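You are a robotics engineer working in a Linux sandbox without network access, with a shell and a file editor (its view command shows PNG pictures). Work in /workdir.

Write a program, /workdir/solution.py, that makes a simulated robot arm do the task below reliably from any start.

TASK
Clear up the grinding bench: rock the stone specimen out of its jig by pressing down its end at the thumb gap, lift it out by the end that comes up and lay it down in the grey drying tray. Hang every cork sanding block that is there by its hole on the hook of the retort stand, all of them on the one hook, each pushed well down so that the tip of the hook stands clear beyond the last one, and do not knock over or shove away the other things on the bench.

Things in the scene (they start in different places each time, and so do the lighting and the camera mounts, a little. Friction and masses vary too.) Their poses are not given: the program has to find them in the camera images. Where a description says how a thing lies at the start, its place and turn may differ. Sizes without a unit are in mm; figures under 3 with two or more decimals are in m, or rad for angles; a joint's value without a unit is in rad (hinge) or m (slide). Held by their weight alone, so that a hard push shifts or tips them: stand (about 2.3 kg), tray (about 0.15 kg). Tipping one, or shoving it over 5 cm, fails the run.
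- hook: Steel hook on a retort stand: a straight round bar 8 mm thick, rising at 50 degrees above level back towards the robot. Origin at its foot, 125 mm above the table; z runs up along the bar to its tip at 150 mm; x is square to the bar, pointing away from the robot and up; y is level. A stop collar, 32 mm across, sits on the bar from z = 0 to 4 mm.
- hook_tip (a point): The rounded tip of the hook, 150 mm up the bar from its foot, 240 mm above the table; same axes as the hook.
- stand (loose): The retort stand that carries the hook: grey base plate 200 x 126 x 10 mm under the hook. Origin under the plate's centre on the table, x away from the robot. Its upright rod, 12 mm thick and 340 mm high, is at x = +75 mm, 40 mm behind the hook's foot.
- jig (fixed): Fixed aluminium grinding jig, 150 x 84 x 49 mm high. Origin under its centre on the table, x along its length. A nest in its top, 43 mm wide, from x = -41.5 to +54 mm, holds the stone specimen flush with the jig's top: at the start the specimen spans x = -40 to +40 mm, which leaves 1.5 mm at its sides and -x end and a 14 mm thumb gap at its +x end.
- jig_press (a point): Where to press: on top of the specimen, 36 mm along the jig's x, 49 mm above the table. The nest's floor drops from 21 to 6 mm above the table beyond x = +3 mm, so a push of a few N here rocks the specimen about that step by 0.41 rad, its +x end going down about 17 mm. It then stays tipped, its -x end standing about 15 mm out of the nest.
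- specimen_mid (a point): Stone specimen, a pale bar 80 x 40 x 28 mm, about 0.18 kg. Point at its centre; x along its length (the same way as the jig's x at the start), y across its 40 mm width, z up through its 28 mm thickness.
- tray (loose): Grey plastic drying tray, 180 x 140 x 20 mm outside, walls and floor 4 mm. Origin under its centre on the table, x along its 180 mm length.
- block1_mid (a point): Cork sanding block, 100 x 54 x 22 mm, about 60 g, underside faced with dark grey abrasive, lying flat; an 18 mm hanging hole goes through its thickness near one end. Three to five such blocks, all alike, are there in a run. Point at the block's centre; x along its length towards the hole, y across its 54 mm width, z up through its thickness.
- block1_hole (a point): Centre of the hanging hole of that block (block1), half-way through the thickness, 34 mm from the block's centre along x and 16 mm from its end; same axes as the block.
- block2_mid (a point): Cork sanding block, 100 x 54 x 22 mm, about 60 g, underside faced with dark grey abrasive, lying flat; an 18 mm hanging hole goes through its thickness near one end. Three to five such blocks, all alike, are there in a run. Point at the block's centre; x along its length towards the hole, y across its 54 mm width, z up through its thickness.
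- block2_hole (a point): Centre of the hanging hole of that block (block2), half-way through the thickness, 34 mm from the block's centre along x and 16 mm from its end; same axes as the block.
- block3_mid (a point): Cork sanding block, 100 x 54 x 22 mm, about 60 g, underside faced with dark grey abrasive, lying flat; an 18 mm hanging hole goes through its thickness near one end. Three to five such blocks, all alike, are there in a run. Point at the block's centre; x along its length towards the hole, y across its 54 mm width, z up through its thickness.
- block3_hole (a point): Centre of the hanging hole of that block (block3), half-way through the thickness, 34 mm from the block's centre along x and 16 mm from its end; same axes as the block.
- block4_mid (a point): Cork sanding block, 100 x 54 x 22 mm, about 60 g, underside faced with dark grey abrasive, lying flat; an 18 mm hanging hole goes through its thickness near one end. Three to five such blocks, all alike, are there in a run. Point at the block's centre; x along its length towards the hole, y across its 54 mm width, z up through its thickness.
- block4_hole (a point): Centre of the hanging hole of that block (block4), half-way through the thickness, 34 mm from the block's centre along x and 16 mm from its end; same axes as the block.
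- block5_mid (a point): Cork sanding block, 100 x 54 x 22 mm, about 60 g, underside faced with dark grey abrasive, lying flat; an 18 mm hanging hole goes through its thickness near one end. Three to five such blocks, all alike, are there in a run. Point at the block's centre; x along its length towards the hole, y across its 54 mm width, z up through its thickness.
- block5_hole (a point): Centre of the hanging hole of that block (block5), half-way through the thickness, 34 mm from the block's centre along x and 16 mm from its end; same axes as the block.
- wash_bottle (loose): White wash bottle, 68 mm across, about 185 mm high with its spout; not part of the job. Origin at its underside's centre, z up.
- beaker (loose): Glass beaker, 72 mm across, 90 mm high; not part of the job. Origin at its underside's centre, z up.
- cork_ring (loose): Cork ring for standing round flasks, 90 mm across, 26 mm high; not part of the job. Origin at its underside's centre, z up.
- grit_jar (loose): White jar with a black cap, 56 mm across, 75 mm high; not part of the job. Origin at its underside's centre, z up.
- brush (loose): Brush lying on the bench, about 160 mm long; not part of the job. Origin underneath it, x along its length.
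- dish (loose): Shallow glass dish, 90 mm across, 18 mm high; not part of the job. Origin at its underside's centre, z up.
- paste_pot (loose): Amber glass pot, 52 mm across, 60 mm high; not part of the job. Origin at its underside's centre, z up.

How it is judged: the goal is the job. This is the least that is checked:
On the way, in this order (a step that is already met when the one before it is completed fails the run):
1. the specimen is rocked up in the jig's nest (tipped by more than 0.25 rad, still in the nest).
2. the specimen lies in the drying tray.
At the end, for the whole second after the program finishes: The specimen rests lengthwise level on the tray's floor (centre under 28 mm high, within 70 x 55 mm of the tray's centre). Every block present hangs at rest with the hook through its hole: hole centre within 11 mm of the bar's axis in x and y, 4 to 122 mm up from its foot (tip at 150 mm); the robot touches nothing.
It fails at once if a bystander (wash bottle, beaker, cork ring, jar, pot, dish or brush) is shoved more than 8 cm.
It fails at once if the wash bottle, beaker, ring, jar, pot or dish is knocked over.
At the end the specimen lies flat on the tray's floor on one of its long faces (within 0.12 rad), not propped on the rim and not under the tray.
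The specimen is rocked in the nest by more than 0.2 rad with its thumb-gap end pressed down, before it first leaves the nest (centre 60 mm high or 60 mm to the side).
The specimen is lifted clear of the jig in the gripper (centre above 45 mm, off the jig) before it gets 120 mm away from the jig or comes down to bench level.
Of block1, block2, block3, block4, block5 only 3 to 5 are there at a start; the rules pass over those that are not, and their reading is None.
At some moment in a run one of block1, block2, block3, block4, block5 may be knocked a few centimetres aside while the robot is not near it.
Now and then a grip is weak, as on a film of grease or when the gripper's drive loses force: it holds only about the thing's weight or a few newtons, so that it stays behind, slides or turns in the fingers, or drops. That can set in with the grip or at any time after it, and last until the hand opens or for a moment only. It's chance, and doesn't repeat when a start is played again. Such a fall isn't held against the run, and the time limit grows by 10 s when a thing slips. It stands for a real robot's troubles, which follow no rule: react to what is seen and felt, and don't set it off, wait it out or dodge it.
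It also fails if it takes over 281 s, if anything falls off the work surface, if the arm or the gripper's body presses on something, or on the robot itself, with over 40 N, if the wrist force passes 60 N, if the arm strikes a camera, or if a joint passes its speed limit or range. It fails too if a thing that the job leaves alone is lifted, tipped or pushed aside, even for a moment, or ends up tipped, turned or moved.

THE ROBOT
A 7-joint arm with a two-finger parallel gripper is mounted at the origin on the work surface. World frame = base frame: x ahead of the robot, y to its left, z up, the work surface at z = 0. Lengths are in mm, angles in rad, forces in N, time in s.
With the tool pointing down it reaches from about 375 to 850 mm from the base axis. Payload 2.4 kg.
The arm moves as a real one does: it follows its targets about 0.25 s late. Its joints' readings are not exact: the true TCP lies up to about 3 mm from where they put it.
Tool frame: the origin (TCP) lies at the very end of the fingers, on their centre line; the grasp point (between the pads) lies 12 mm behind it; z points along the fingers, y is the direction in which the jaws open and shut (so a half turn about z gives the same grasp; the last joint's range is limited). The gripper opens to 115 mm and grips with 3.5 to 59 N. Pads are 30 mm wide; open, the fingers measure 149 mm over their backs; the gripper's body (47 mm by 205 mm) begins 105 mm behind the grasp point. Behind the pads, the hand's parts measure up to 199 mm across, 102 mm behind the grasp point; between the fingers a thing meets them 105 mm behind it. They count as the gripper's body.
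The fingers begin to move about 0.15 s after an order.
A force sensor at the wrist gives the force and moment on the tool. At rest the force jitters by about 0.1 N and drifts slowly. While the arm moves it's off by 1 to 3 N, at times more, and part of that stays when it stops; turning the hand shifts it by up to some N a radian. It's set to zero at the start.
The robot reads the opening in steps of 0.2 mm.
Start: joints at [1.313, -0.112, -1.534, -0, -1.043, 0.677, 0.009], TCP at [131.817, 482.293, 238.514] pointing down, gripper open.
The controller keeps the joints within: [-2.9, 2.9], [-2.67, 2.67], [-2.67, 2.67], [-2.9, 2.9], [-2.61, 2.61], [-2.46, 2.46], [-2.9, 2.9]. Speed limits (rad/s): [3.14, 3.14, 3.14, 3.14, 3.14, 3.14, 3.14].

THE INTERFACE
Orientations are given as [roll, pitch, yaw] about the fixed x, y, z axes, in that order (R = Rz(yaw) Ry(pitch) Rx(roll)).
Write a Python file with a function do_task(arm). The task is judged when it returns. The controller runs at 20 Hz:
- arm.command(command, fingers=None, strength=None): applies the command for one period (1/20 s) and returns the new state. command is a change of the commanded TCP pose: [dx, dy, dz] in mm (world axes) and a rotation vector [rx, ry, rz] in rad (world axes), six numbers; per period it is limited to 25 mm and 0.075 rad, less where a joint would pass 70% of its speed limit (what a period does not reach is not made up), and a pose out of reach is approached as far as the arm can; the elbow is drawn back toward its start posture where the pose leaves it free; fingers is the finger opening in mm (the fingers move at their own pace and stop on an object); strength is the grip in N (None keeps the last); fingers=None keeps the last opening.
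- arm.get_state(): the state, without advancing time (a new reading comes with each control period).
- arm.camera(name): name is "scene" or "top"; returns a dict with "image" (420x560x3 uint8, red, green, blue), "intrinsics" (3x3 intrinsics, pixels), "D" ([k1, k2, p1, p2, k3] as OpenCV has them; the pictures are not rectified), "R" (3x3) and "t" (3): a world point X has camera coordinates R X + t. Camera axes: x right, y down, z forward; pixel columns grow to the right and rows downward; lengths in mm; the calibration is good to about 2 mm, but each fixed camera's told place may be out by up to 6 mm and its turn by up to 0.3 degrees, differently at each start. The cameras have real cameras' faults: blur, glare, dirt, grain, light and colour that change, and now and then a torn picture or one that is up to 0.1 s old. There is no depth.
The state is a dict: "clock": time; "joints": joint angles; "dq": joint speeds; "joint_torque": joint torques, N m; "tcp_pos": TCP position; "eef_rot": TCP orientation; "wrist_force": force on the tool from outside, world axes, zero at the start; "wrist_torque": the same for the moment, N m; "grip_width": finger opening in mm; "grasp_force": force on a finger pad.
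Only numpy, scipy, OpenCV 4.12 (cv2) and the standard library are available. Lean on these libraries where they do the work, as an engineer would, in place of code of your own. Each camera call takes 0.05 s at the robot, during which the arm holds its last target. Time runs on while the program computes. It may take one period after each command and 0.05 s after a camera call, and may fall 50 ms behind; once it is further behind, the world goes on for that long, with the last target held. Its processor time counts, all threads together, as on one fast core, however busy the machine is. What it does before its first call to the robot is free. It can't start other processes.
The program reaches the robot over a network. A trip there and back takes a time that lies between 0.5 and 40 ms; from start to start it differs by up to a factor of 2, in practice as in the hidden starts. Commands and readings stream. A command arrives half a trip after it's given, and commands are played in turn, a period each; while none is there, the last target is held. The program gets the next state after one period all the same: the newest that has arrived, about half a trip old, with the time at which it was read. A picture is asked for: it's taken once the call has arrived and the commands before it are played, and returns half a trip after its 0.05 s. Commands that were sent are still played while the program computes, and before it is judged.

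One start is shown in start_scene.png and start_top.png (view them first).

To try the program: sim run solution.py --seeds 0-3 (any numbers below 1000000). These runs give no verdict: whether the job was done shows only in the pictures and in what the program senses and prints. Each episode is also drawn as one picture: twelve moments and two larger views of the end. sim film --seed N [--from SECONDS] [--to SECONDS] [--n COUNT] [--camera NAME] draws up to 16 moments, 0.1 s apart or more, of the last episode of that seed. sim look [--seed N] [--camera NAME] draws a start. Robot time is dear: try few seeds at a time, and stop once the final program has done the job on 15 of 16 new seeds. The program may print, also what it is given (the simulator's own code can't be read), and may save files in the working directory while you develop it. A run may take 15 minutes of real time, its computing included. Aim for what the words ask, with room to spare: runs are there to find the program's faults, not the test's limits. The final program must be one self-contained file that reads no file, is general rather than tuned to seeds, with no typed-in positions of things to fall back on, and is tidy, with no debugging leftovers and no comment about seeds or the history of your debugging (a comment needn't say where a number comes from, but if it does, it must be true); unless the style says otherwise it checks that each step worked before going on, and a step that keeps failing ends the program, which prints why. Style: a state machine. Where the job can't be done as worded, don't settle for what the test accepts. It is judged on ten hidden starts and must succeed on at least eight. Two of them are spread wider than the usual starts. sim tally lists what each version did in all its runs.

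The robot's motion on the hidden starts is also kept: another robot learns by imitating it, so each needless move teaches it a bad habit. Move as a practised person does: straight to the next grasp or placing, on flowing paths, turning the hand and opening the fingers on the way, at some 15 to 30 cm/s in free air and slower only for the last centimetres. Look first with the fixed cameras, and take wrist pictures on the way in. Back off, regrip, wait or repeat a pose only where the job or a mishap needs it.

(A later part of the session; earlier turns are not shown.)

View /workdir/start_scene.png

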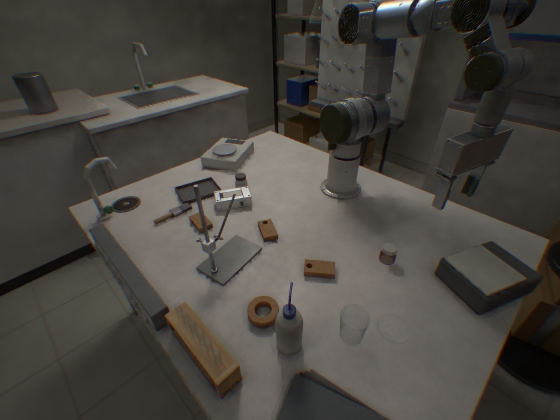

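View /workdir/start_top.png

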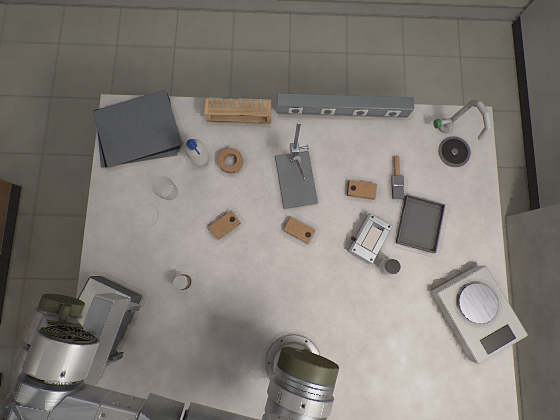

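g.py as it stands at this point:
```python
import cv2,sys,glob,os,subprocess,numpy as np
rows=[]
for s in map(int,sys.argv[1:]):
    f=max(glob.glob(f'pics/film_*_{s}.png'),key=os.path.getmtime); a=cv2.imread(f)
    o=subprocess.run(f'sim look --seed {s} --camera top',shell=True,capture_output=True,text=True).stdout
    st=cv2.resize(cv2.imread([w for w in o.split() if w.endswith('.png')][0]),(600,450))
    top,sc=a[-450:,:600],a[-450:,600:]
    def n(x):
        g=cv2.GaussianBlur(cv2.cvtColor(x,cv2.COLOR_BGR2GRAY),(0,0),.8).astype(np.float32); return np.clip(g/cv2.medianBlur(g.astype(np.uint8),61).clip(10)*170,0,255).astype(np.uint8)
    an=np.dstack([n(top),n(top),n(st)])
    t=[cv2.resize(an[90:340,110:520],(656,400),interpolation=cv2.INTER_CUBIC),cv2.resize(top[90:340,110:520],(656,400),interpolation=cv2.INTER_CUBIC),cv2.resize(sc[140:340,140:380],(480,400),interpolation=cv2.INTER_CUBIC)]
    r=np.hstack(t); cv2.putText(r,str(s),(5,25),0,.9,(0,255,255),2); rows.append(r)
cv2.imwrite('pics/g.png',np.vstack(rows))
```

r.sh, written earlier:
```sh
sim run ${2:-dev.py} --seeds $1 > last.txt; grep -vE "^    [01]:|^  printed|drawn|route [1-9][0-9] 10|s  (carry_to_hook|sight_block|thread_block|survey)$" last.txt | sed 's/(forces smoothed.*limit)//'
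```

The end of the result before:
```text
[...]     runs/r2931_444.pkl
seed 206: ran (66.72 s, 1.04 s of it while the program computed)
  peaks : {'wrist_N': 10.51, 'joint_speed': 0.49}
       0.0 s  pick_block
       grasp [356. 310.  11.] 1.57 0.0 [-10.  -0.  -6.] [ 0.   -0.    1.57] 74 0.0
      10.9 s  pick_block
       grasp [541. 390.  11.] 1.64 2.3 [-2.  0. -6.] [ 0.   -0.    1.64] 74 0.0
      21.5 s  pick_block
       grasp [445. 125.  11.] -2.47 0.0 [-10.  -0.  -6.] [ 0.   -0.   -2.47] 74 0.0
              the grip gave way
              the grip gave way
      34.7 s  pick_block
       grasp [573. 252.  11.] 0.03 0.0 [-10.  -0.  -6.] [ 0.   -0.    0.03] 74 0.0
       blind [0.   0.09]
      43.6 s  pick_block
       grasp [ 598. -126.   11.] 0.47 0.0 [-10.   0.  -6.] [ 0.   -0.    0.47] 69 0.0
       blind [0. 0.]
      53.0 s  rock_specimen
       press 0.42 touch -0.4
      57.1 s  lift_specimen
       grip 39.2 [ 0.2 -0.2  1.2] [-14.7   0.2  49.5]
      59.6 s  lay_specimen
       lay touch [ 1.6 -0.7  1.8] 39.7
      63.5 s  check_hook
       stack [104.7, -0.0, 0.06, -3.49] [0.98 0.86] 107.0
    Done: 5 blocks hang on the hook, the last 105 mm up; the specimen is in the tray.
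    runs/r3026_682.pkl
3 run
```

```bash
cd /workdir && md5sum solution.py; for s in 300-303 304-307; do sim run solution.py --seeds $s | tee fin_$s.txt | grep -vE "s  (carry_to_hook|sight_block|thread_block|survey|pick_block|lift_specimen|check_hook)$|printed|drawn" | sed 's/(forces smoothed.*limit)//'; done; python3 g.py 300 301 302 303; cp pics/g.png pics/g1.png;  python3 g.py 304 305 306 307; cp pics/g.png pics/g2.png
```

```text
fd2e3c26979df0e1937d63fe33ae4a08  solution.py
seed 300: ran (59.42 s, 1.05 s of it while the program computed)
  peaks : {'wrist_N': 9.28, 'joint_speed': 0.57}
              4 blocks
              the grip gave way
      44.9 s  rock_specimen
      51.2 s  lay_specimen
              the grip gave way
      52.4 s  lay_specimen
    Done: 4 blocks hang on the hook, the last 83 mm up; the specimen is in the tray.
seed 301: ran (67.8 s, 0.96 s of it while the program computed)
  peaks : {'wrist_N': 8.61, 'joint_speed': 0.6}
              5 blocks
      53.7 s  rock_specimen
      60.7 s  lay_specimen
    Done: 5 blocks hang on the hook, the last 106 mm up; the specimen is in the tray.
seed 302: ran (66.04 s, 1.19 s of it while the program computed)
  peaks : {'wrist_N': 9.95, 'joint_speed': 0.51}
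              5 blocks
              the grip gave way
              the grip gave way
      52.5 s  rock_specimen
      59.1 s  lay_specimen
    Done: 5 blocks hang on the hook, the last 107 mm up; the specimen is in the tray.
seed 303: ran (57.68 s, 1.06 s of it while the program computed)
  peaks : {'wrist_N': 10.04, 'joint_speed': 0.54}
              4 blocks
      44.0 s  rock_specimen
      50.6 s  lay_specimen
    Done: 4 blocks hang on the hook, the last 82 mm up; the specimen is in the tray.
4 run
seed 304: ran (50.59 s, 0.97 s of it while the program computed)
  peaks : {'wrist_N': 8.89, 'joint_speed': 0.46}
              3 blocks
      37.3 s  rock_specimen
      43.6 s  lay_specimen
    Done: 3 blocks hang on the hook, the last 61 mm up; the specimen is in the tray.
seed 305: ran (68.33 s, 1.21 s of it while the program computed)
  peaks : {'wrist_N': 8.74, 'joint_speed': 0.48}
              5 blocks
              the grip gave way
              a block was not felt to seat
      22.9 s  see_block_hang
      54.7 s  rock_specimen
      61.2 s  lay_specimen
    Done: 5 blocks hang on the hook, the last 106 mm up; the specimen is in the tray.
seed 306: ran (57.85 s, 0.89 s of it while the program computed)
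  peaks : {'wrist_N': 11.08, 'joint_speed': 0.66}
              4 blocks
      44.1 s  rock_specimen
      50.8 s  lay_specimen
    Done: 4 blocks hang on the hook, the last 82 mm up; the specimen is in the tray.
seed 307: ran (70.69 s, 1.14 s of it while the program computed)
  peaks : {'wrist_N': 12.25, 'joint_speed': 0.59}
              5 blocks
              the grip gave way
      57.1 s  rock_specimen
      63.6 s  lay_specimen
    Done: 5 blocks hang on the hook, the last 104 mm up; the specimen is in the tray.
4 run
```

View /workdir/pics/g1.png

View /workdir/pics/g2.png

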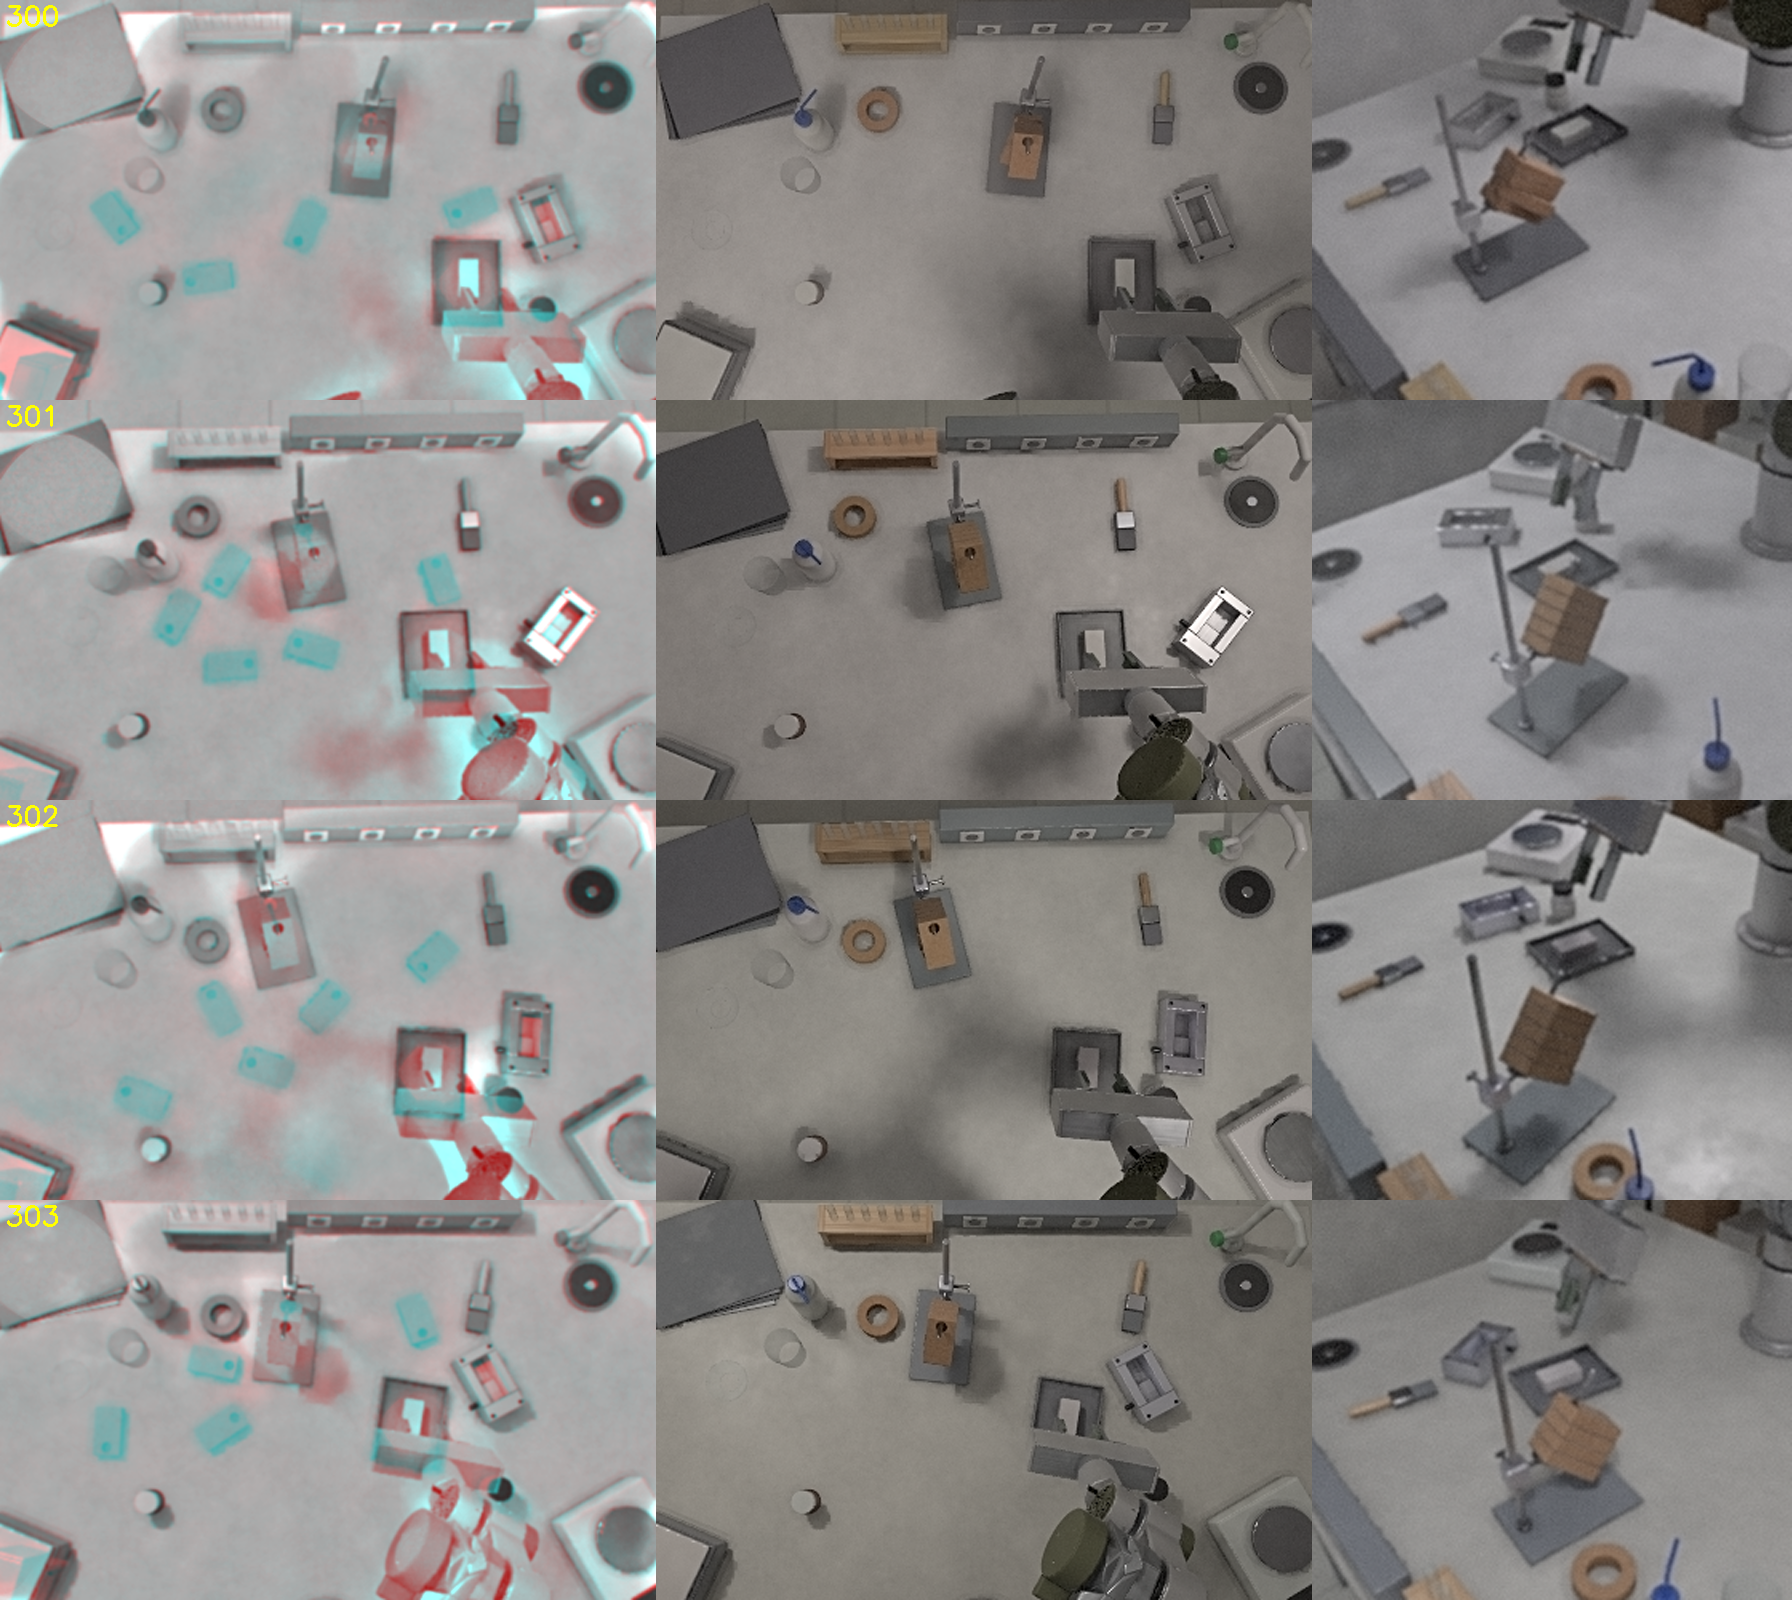

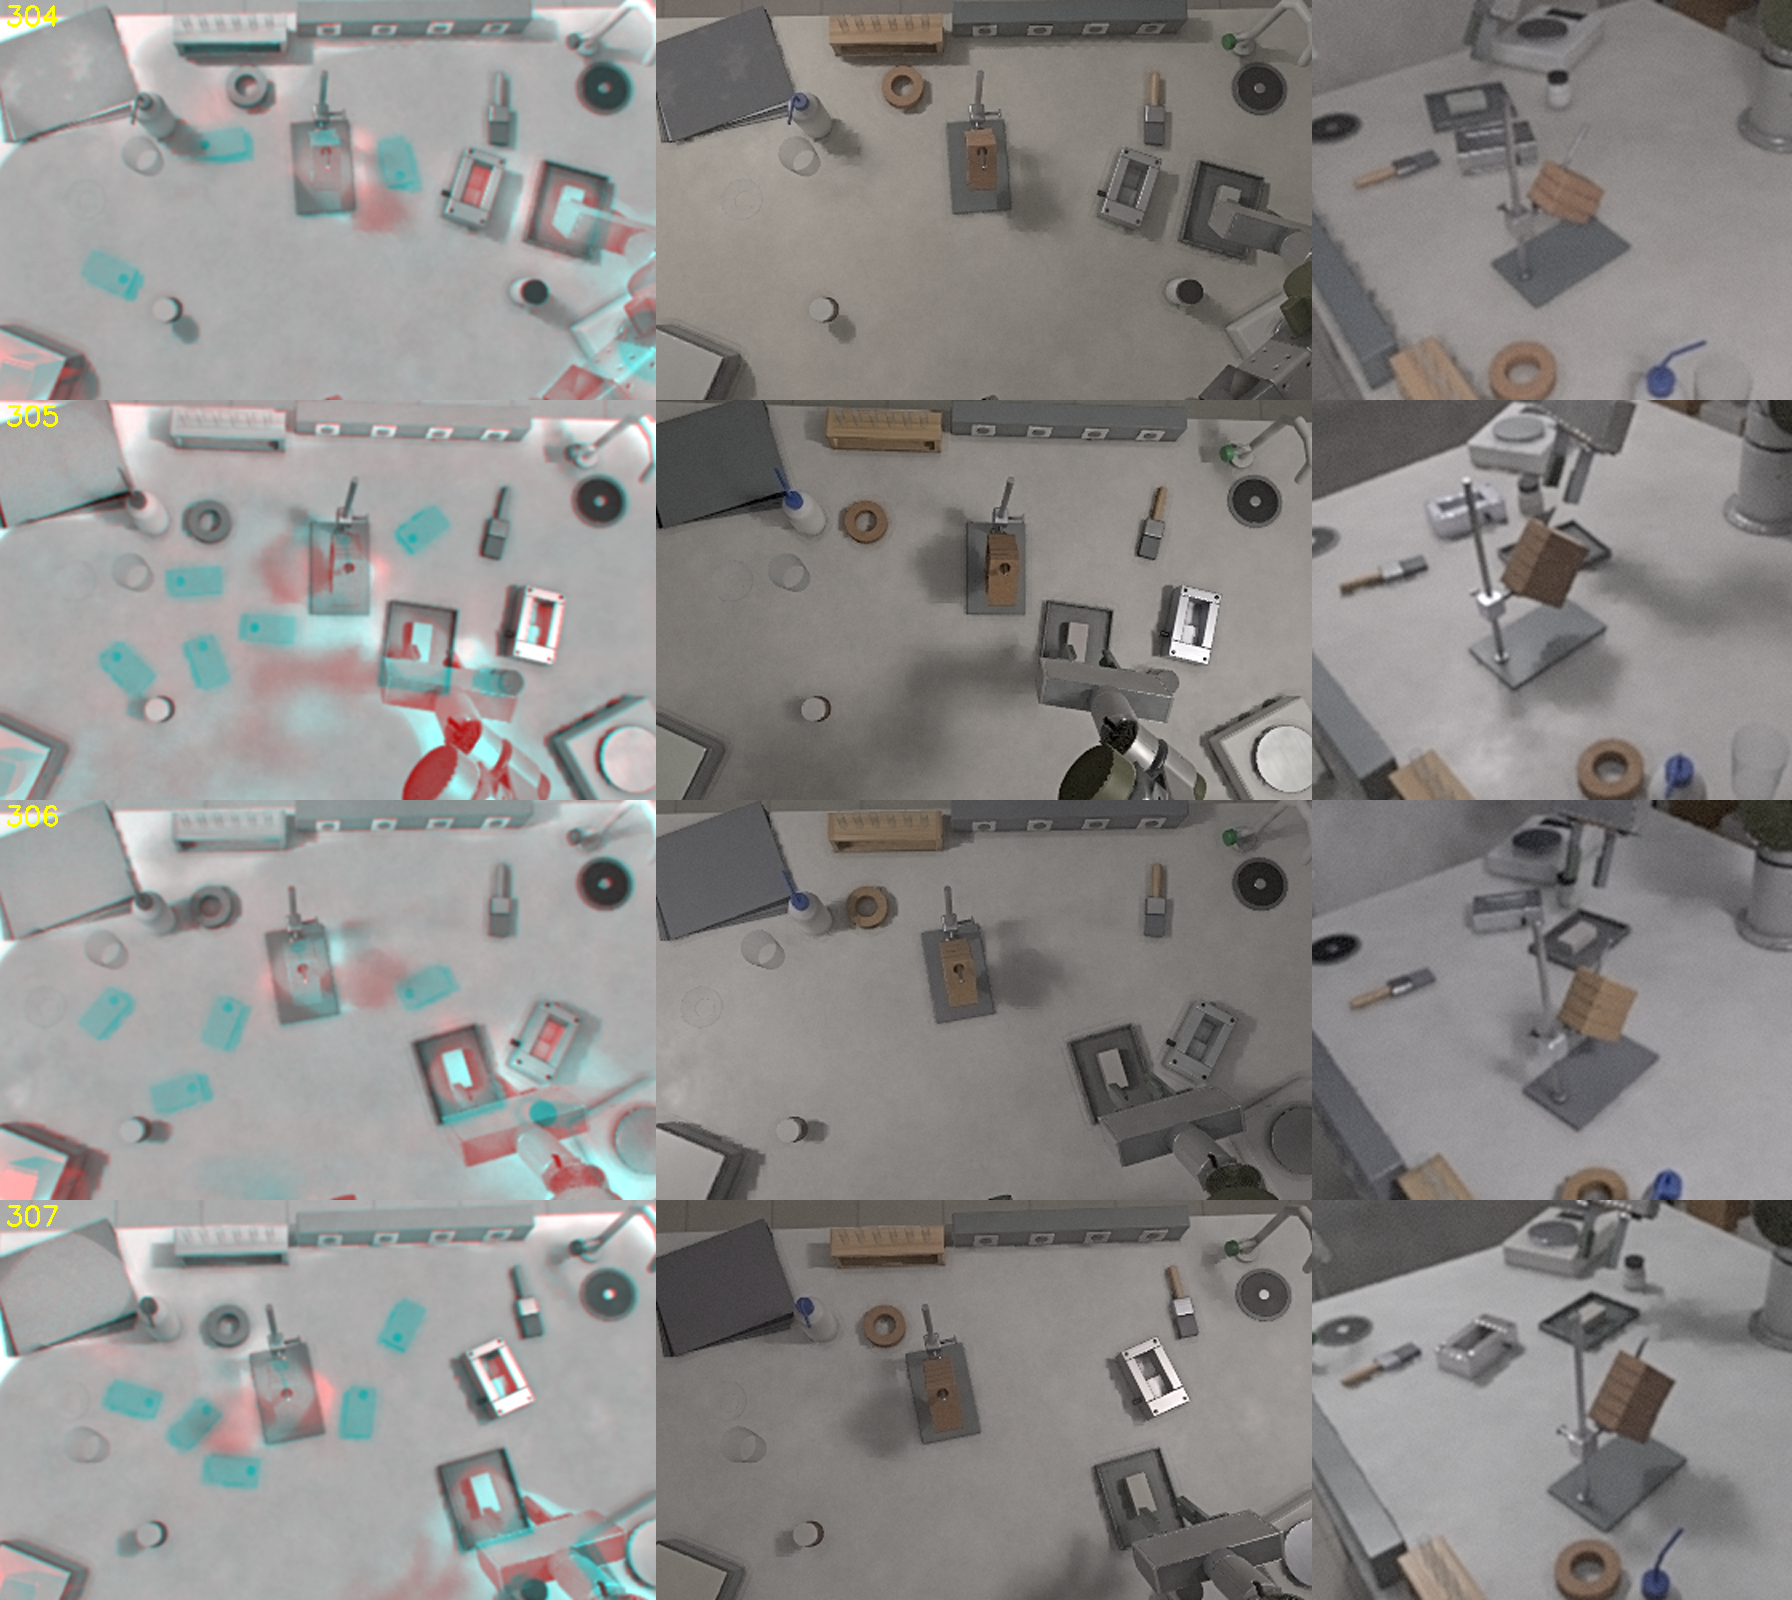

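```bash
cd /workdir && md5sum solution.py; for s in 308-311 312-315; do sim run solution.py --seeds $s | tee fin_$s.txt | grep -vE "s  (carry_to_hook|sight_block|thread_block|survey|pick_block|lift_specimen|check_hook)$|printed|drawn" | sed 's/(forces smoothed.*limit)//'; done; python3 g.py 308 309 310 311; cp pics/g.png pics/g1.png;  python3 g.py 312 313 314 315; cp pics/g.png pics/g2.png
```

```text
fd2e3c26979df0e1937d63fe33ae4a08  solution.py
seed 308: ran (44.95 s, 0.96 s of it while the program computed)
  peaks : {'wrist_N': 9.44, 'joint_speed': 0.57}
              3 blocks
              the grip gave way
              the grip gave way
      32.0 s  rock_specimen
      37.5 s  lay_specimen
    Done: 3 blocks hang on the hook, the last 62 mm up; the specimen is in the tray.
seed 309: ran (50.76 s, 5.07 s of it while the program computed)
  peaks : {'wrist_N': 27.97, 'joint_speed': 0.39}
              3 blocks
              the grip gave way
              the grip gave way
              a block was not felt to seat
      16.9 s  see_block_hang
              a grasp failed
      21.8 s  find_fallen_block
              a grasp failed
      28.8 s  find_fallen_block
              a grasp failed
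      35.8 s  find_fallen_block
              a grasp failed
      42.6 s  find_fallen_block
    Stopped: a grasp failed, 5 times.
seed 310: ran (52.3 s, 1.36 s of it while the program computed)
  peaks : {'wrist_N': 9.79, 'joint_speed': 0.56}
              3 blocks
      37.4 s  rock_specimen
      45.0 s  lay_specimen
    Done: 3 blocks hang on the hook, the last 61 mm up; the specimen is in the tray.
seed 311: ran (66.84 s, 1.33 s of it while the program computed)
  peaks : {'wrist_N': 9.66, 'joint_speed': 0.52}
              4 blocks
              the grip gave way
      50.1 s  rock_specimen
      55.8 s  lay_specimen
              the specimen needs a look
      59.3 s  find_specimen
    Done: 4 blocks hang on the hook, the last 84 mm up; the specimen is in the tray.
4 run
seed 312: ran (66.36 s, 1.42 s of it while the program computed)
  peaks : {'wrist_N': 8.75, 'joint_speed': 0.44}
              5 blocks
      52.1 s  rock_specimen
      59.2 s  lay_specimen
    Done: 5 blocks hang on the hook, the last 103 mm up; the specimen is in the tray.
seed 313: ran (51.54 s, 1.3 s of it while the program computed)
  peaks : {'wrist_N': 11.01, 'joint_speed': 0.67}
              3 blocks
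      37.5 s  rock_specimen
      44.4 s  lay_specimen
    Done: 3 blocks hang on the hook, the last 59 mm up; the specimen is in the tray.
seed 314: ran (66.91 s, 1.63 s of it while the program computed)
  peaks : {'wrist_N': 10.31, 'joint_speed': 0.48}
              5 blocks
      53.0 s  rock_specimen
      59.9 s  lay_specimen
    Done: 5 blocks hang on the hook, the last 105 mm up; the specimen is in the tray.
seed 315: ran (46.64 s, 1.03 s of it while the program computed)
  peaks : {'wrist_N': 9.07, 'joint_speed': 0.55}
              3 blocks
              a block has turned in the fingers
              a block has turned in the fingers
      33.4 s  rock_specimen
      39.4 s  lay_specimen
    Done: 3 blocks hang on the hook, the last 60 mm up; the specimen is in the tray.
4 run
```

```bash
cd /workdir && cp $(ls -t pics/film_*_309.png | head -1) pics/f309.png; sim film --seed 309 --from 18 --to 30 --n 12 --camera scene; cp solution.py solution_v_15of16.bak; sh r.sh 309 | grep -vE " (est) "; F=$(ls -t runs/*.pkl | head -1); cp $F runs/s309.keep
```

View /workdir/pics/g1.png

View /workdir/pics/g2.png

```text
picture: /workdir/pics/part_4_309.png
seed 309: ran (46.14 s, 4.8 s of it while the program computed)
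  peaks : {'wrist_N': 28.02, 'joint_speed': 0.39}
       0.0 s  pick_block
       grasp [530. -28.  11.] -2.77 0.0 [-10.   0.  -6.] [ 0.   -0.   -2.77] 74 0.0
       blind [0.   0.17]
       load [ 1.192e+01 -1.050e+00  5.470e+00 -1.000e-02] [0.93 0.9 ]
       seat touch 1.3
      13.9 s  pick_block
       grasp [465. 389.  11.] 1.53 1.9 [-10.   0.  -6.] [ 0.   -0.    1.53] 66 0.0
              a grasp failed
      17.2 s  find_fallen_block
       stand 45 [ 1.3 -0.1  0. ]
       fallen 0.9 [465. 390.  11.] [0. 0. 1.] True
      20.1 s  pick_block
       grasp [465. 390.  11.] 1.53 10.0 [-2.  0. -6.] [0.   0.   1.53] 66 0.0
              a grasp failed
      24.2 s  find_fallen_block
       stand 45 [-0.1  0.   0. ]
       fallen 0.9 [465. 390.  11.] [0. 0. 1.] True
      27.1 s  pick_block
       grasp [465. 390.  11.] 1.53 11.4 [20.  0. -3.] [ 0.2  -0.01  1.53] 66 0.3
              a grasp failed
      31.2 s  find_fallen_block
       stand 45 [ 0. -0.  0.]
       fallen 0.89 [465. 390.  11.] [0. 0. 1.] True
      33.8 s  pick_block
       grasp [465. 390.  11.] 1.52 11.7 [ 8.  0. -5.] [ 0.1  -0.    1.52] 66 0.0
              a grasp failed
      37.9 s  find_fallen_block
       stand 45 [-0.   0.1  0. ]
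       near [(np.float64(0.99), array([-26.,  27.,   0.]), np.float64(1.0)), (np.float64(0.97), array([-26.,  26.,   0.]), np.float64(1.0))]
       fallen 0.89 [464. 390.  11.] [0. 0. 1.] True
      40.6 s  pick_block
       grasp [464. 390.  11.] 1.52 13.7 [-30.   0.  -6.] [0.   0.   1.52] 66 0.0
    Stopped: a grasp failed, 5 times.
    runs/r3033_786.pkl
1 run
```

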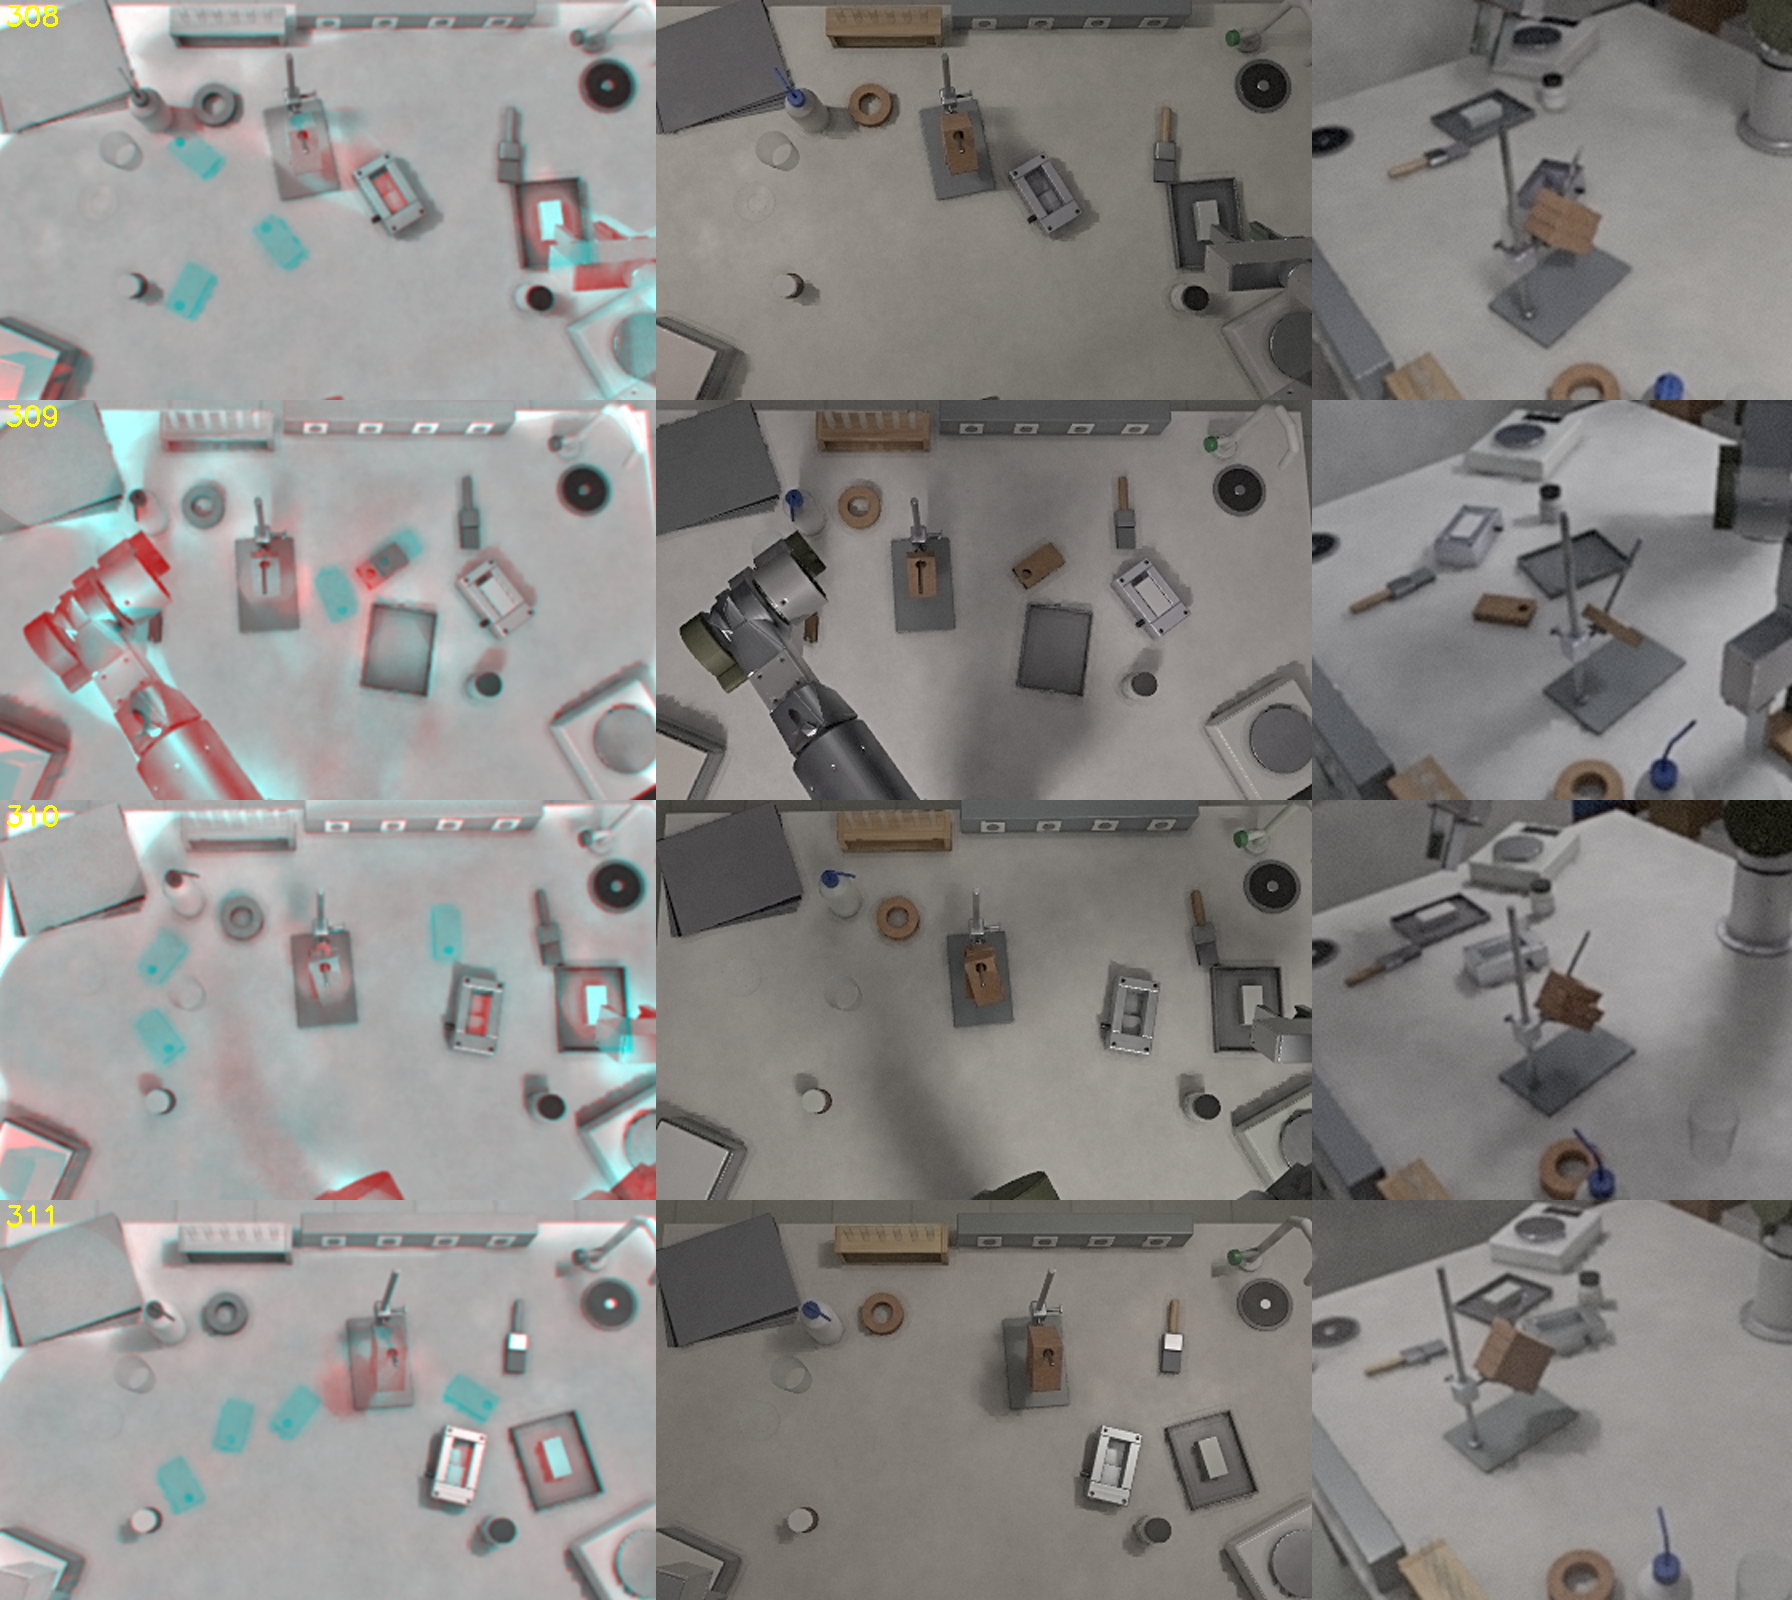

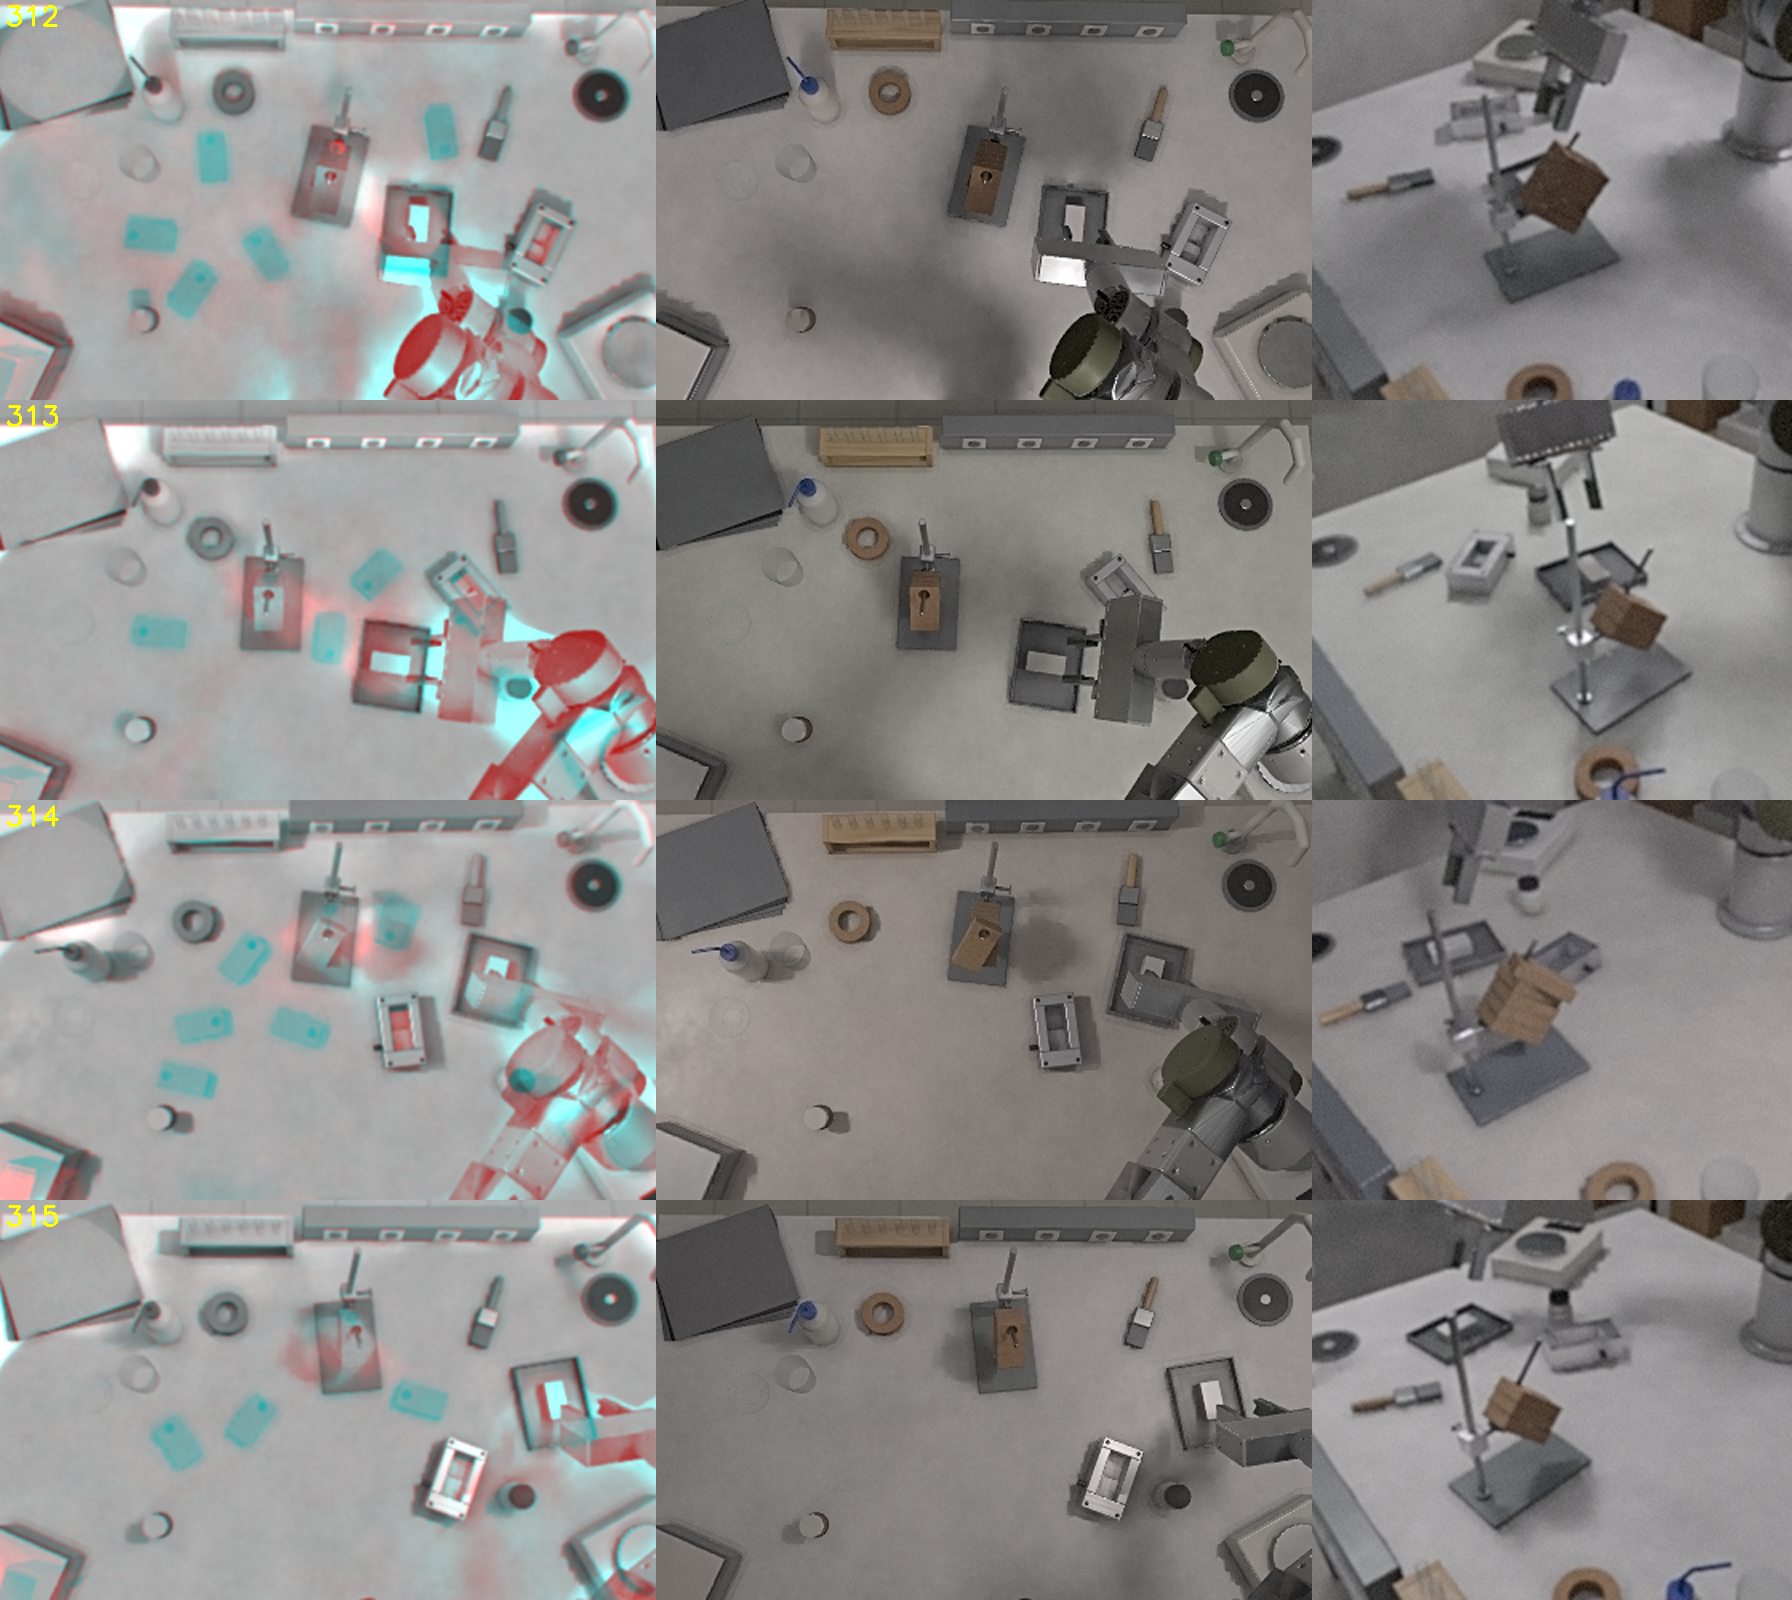

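```bash
cd /workdir && export OMP_NUM_THREADS=1 OPENBLAS_NUM_THREADS=1; grep -m1 " cal " last.txt; grep -c " est " last.txt; python3 - <<'E'
import pickle,numpy as np,glob
np.set_printoptions(suppress=True,precision=1,linewidth=200)
d=pickle.load(open('runs/s309.keep','rb')); L=d['log']
print('offset in use',L[-1]['off'])
F=np.array([l['wrist_force'] for l in L]); t=np.array([l['clock'] for l in L]); last=-9
for i in np.flatnonzero(F[:,2]>12):
    if t[i]-last>2: print(round(t[i],1),np.array(L[i]['tcp_pos']),F[i],'torque',np.round(L[i]['wrist_torque'],2).tolist(),L[i]['grip_width'])
    last=t[i]
offs=np.array([pickle.load(open(f,'rb'))['log'][-1]['off'][:2] for f in glob.glob('runs/r*.pkl')])
print('offsets learned in saved runs',np.sort(np.linalg.norm(offs,axis=1)))
E
cmp solution.py solution_v_15of16.bak && md5sum solution.py; sim tally
```

```text
    0:1.00/0.63 0:0.99/0.98 0:0.99/0.96 0:0.42/0.17 0:0.42/0.17 0:0.45/0.00 1:0.80/0.00 1:0.55/0.00 1:0.62/0.61 stand [53] cal [-0.6  1.4  1.2  0.6  2.4  0.3  0.6 -1.4 -0.1 -0.7 -0.4  0.8] [-0.9 -0.2  0.5  0.3] 0.2 tray 36           3 blocks
0
offset in use [0. 0. 0.]
17.2 [464.2 378.8  19.6] [-2.1 -1.1 13.5] torque [-0.14, 0.91, -0.01] 66.068
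24.1 [464.7 388.1  19.7] [-2.  -0.5 14. ] torque [-0.03, 0.86, 0.02] 66.068
31.2 [466.2 410.2  21.3] [-1.5 -3.6 14.2] torque [-0.4, 0.98, 0.17] 66.068
37.8 [466.  397.5  20.7] [-0.9 -1.4 13. ] torque [-0.2, 0.74, 0.05] 66.068
44.8 [463.2 360.5  19.6] [-1.8 -1.7 15.3] torque [-0.24, 1.06, 0.02] 66.068
offsets learned in saved runs [0.  0.  1.  1.1 1.3 1.3 1.4 1.5 1.5 1.6 1.8 1.8 1.9 1.9 2.1 2.7 3.  3.  3.3 3.4 3.5 3.7 3.9]
fd2e3c26979df0e1937d63fe33ae4a08  solution.py
versions 1-9: 71 runs
version 10, inj.py: 2 runs, on seeds 16-17; peak wrist force 8 N, highest fall 81 mm
version 11, inj.py: 1 runs, on seeds 16; peak wrist force 9 N, highest fall 128 mm
version 12, inj.py: 2 runs, on seeds 16,18; peak wrist force 3 N, highest fall 141 mm
version 13, inj.py: 2 runs, on seeds 16,18; peak wrist force 14 N, highest fall 94 mm
version 14, inj2.py: 2 runs, on seeds 19,21; peak wrist force 61 N, highest fall 1 mm
version 15, inj2.py: 1 runs, on seeds 19; peak wrist force 16 N, highest fall 2 mm
version 16, solution.py: 12 runs, on seeds 100-111; peak wrist force 34 N, highest fall 2 mm
version 17, dev.py: 2 runs, on seeds 103,108; peak wrist force 34 N, highest fall 1 mm
version 18, solution.py: 8 runs, on seeds 200-207; peak wrist force 11 N, highest fall 1 mm
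version 19, dev.py: 1 runs, on seeds 206; peak wrist force 7 N, highest fall 0 mm
version 20, dev.py: 4 runs, on seeds 201,204,206,309; peak wrist force 28 N, highest fall 1 mm
version 21, solution.py as it stands: 16 runs, on seeds 300-315; peak wrist force 28 N, highest fall 1 mm
```

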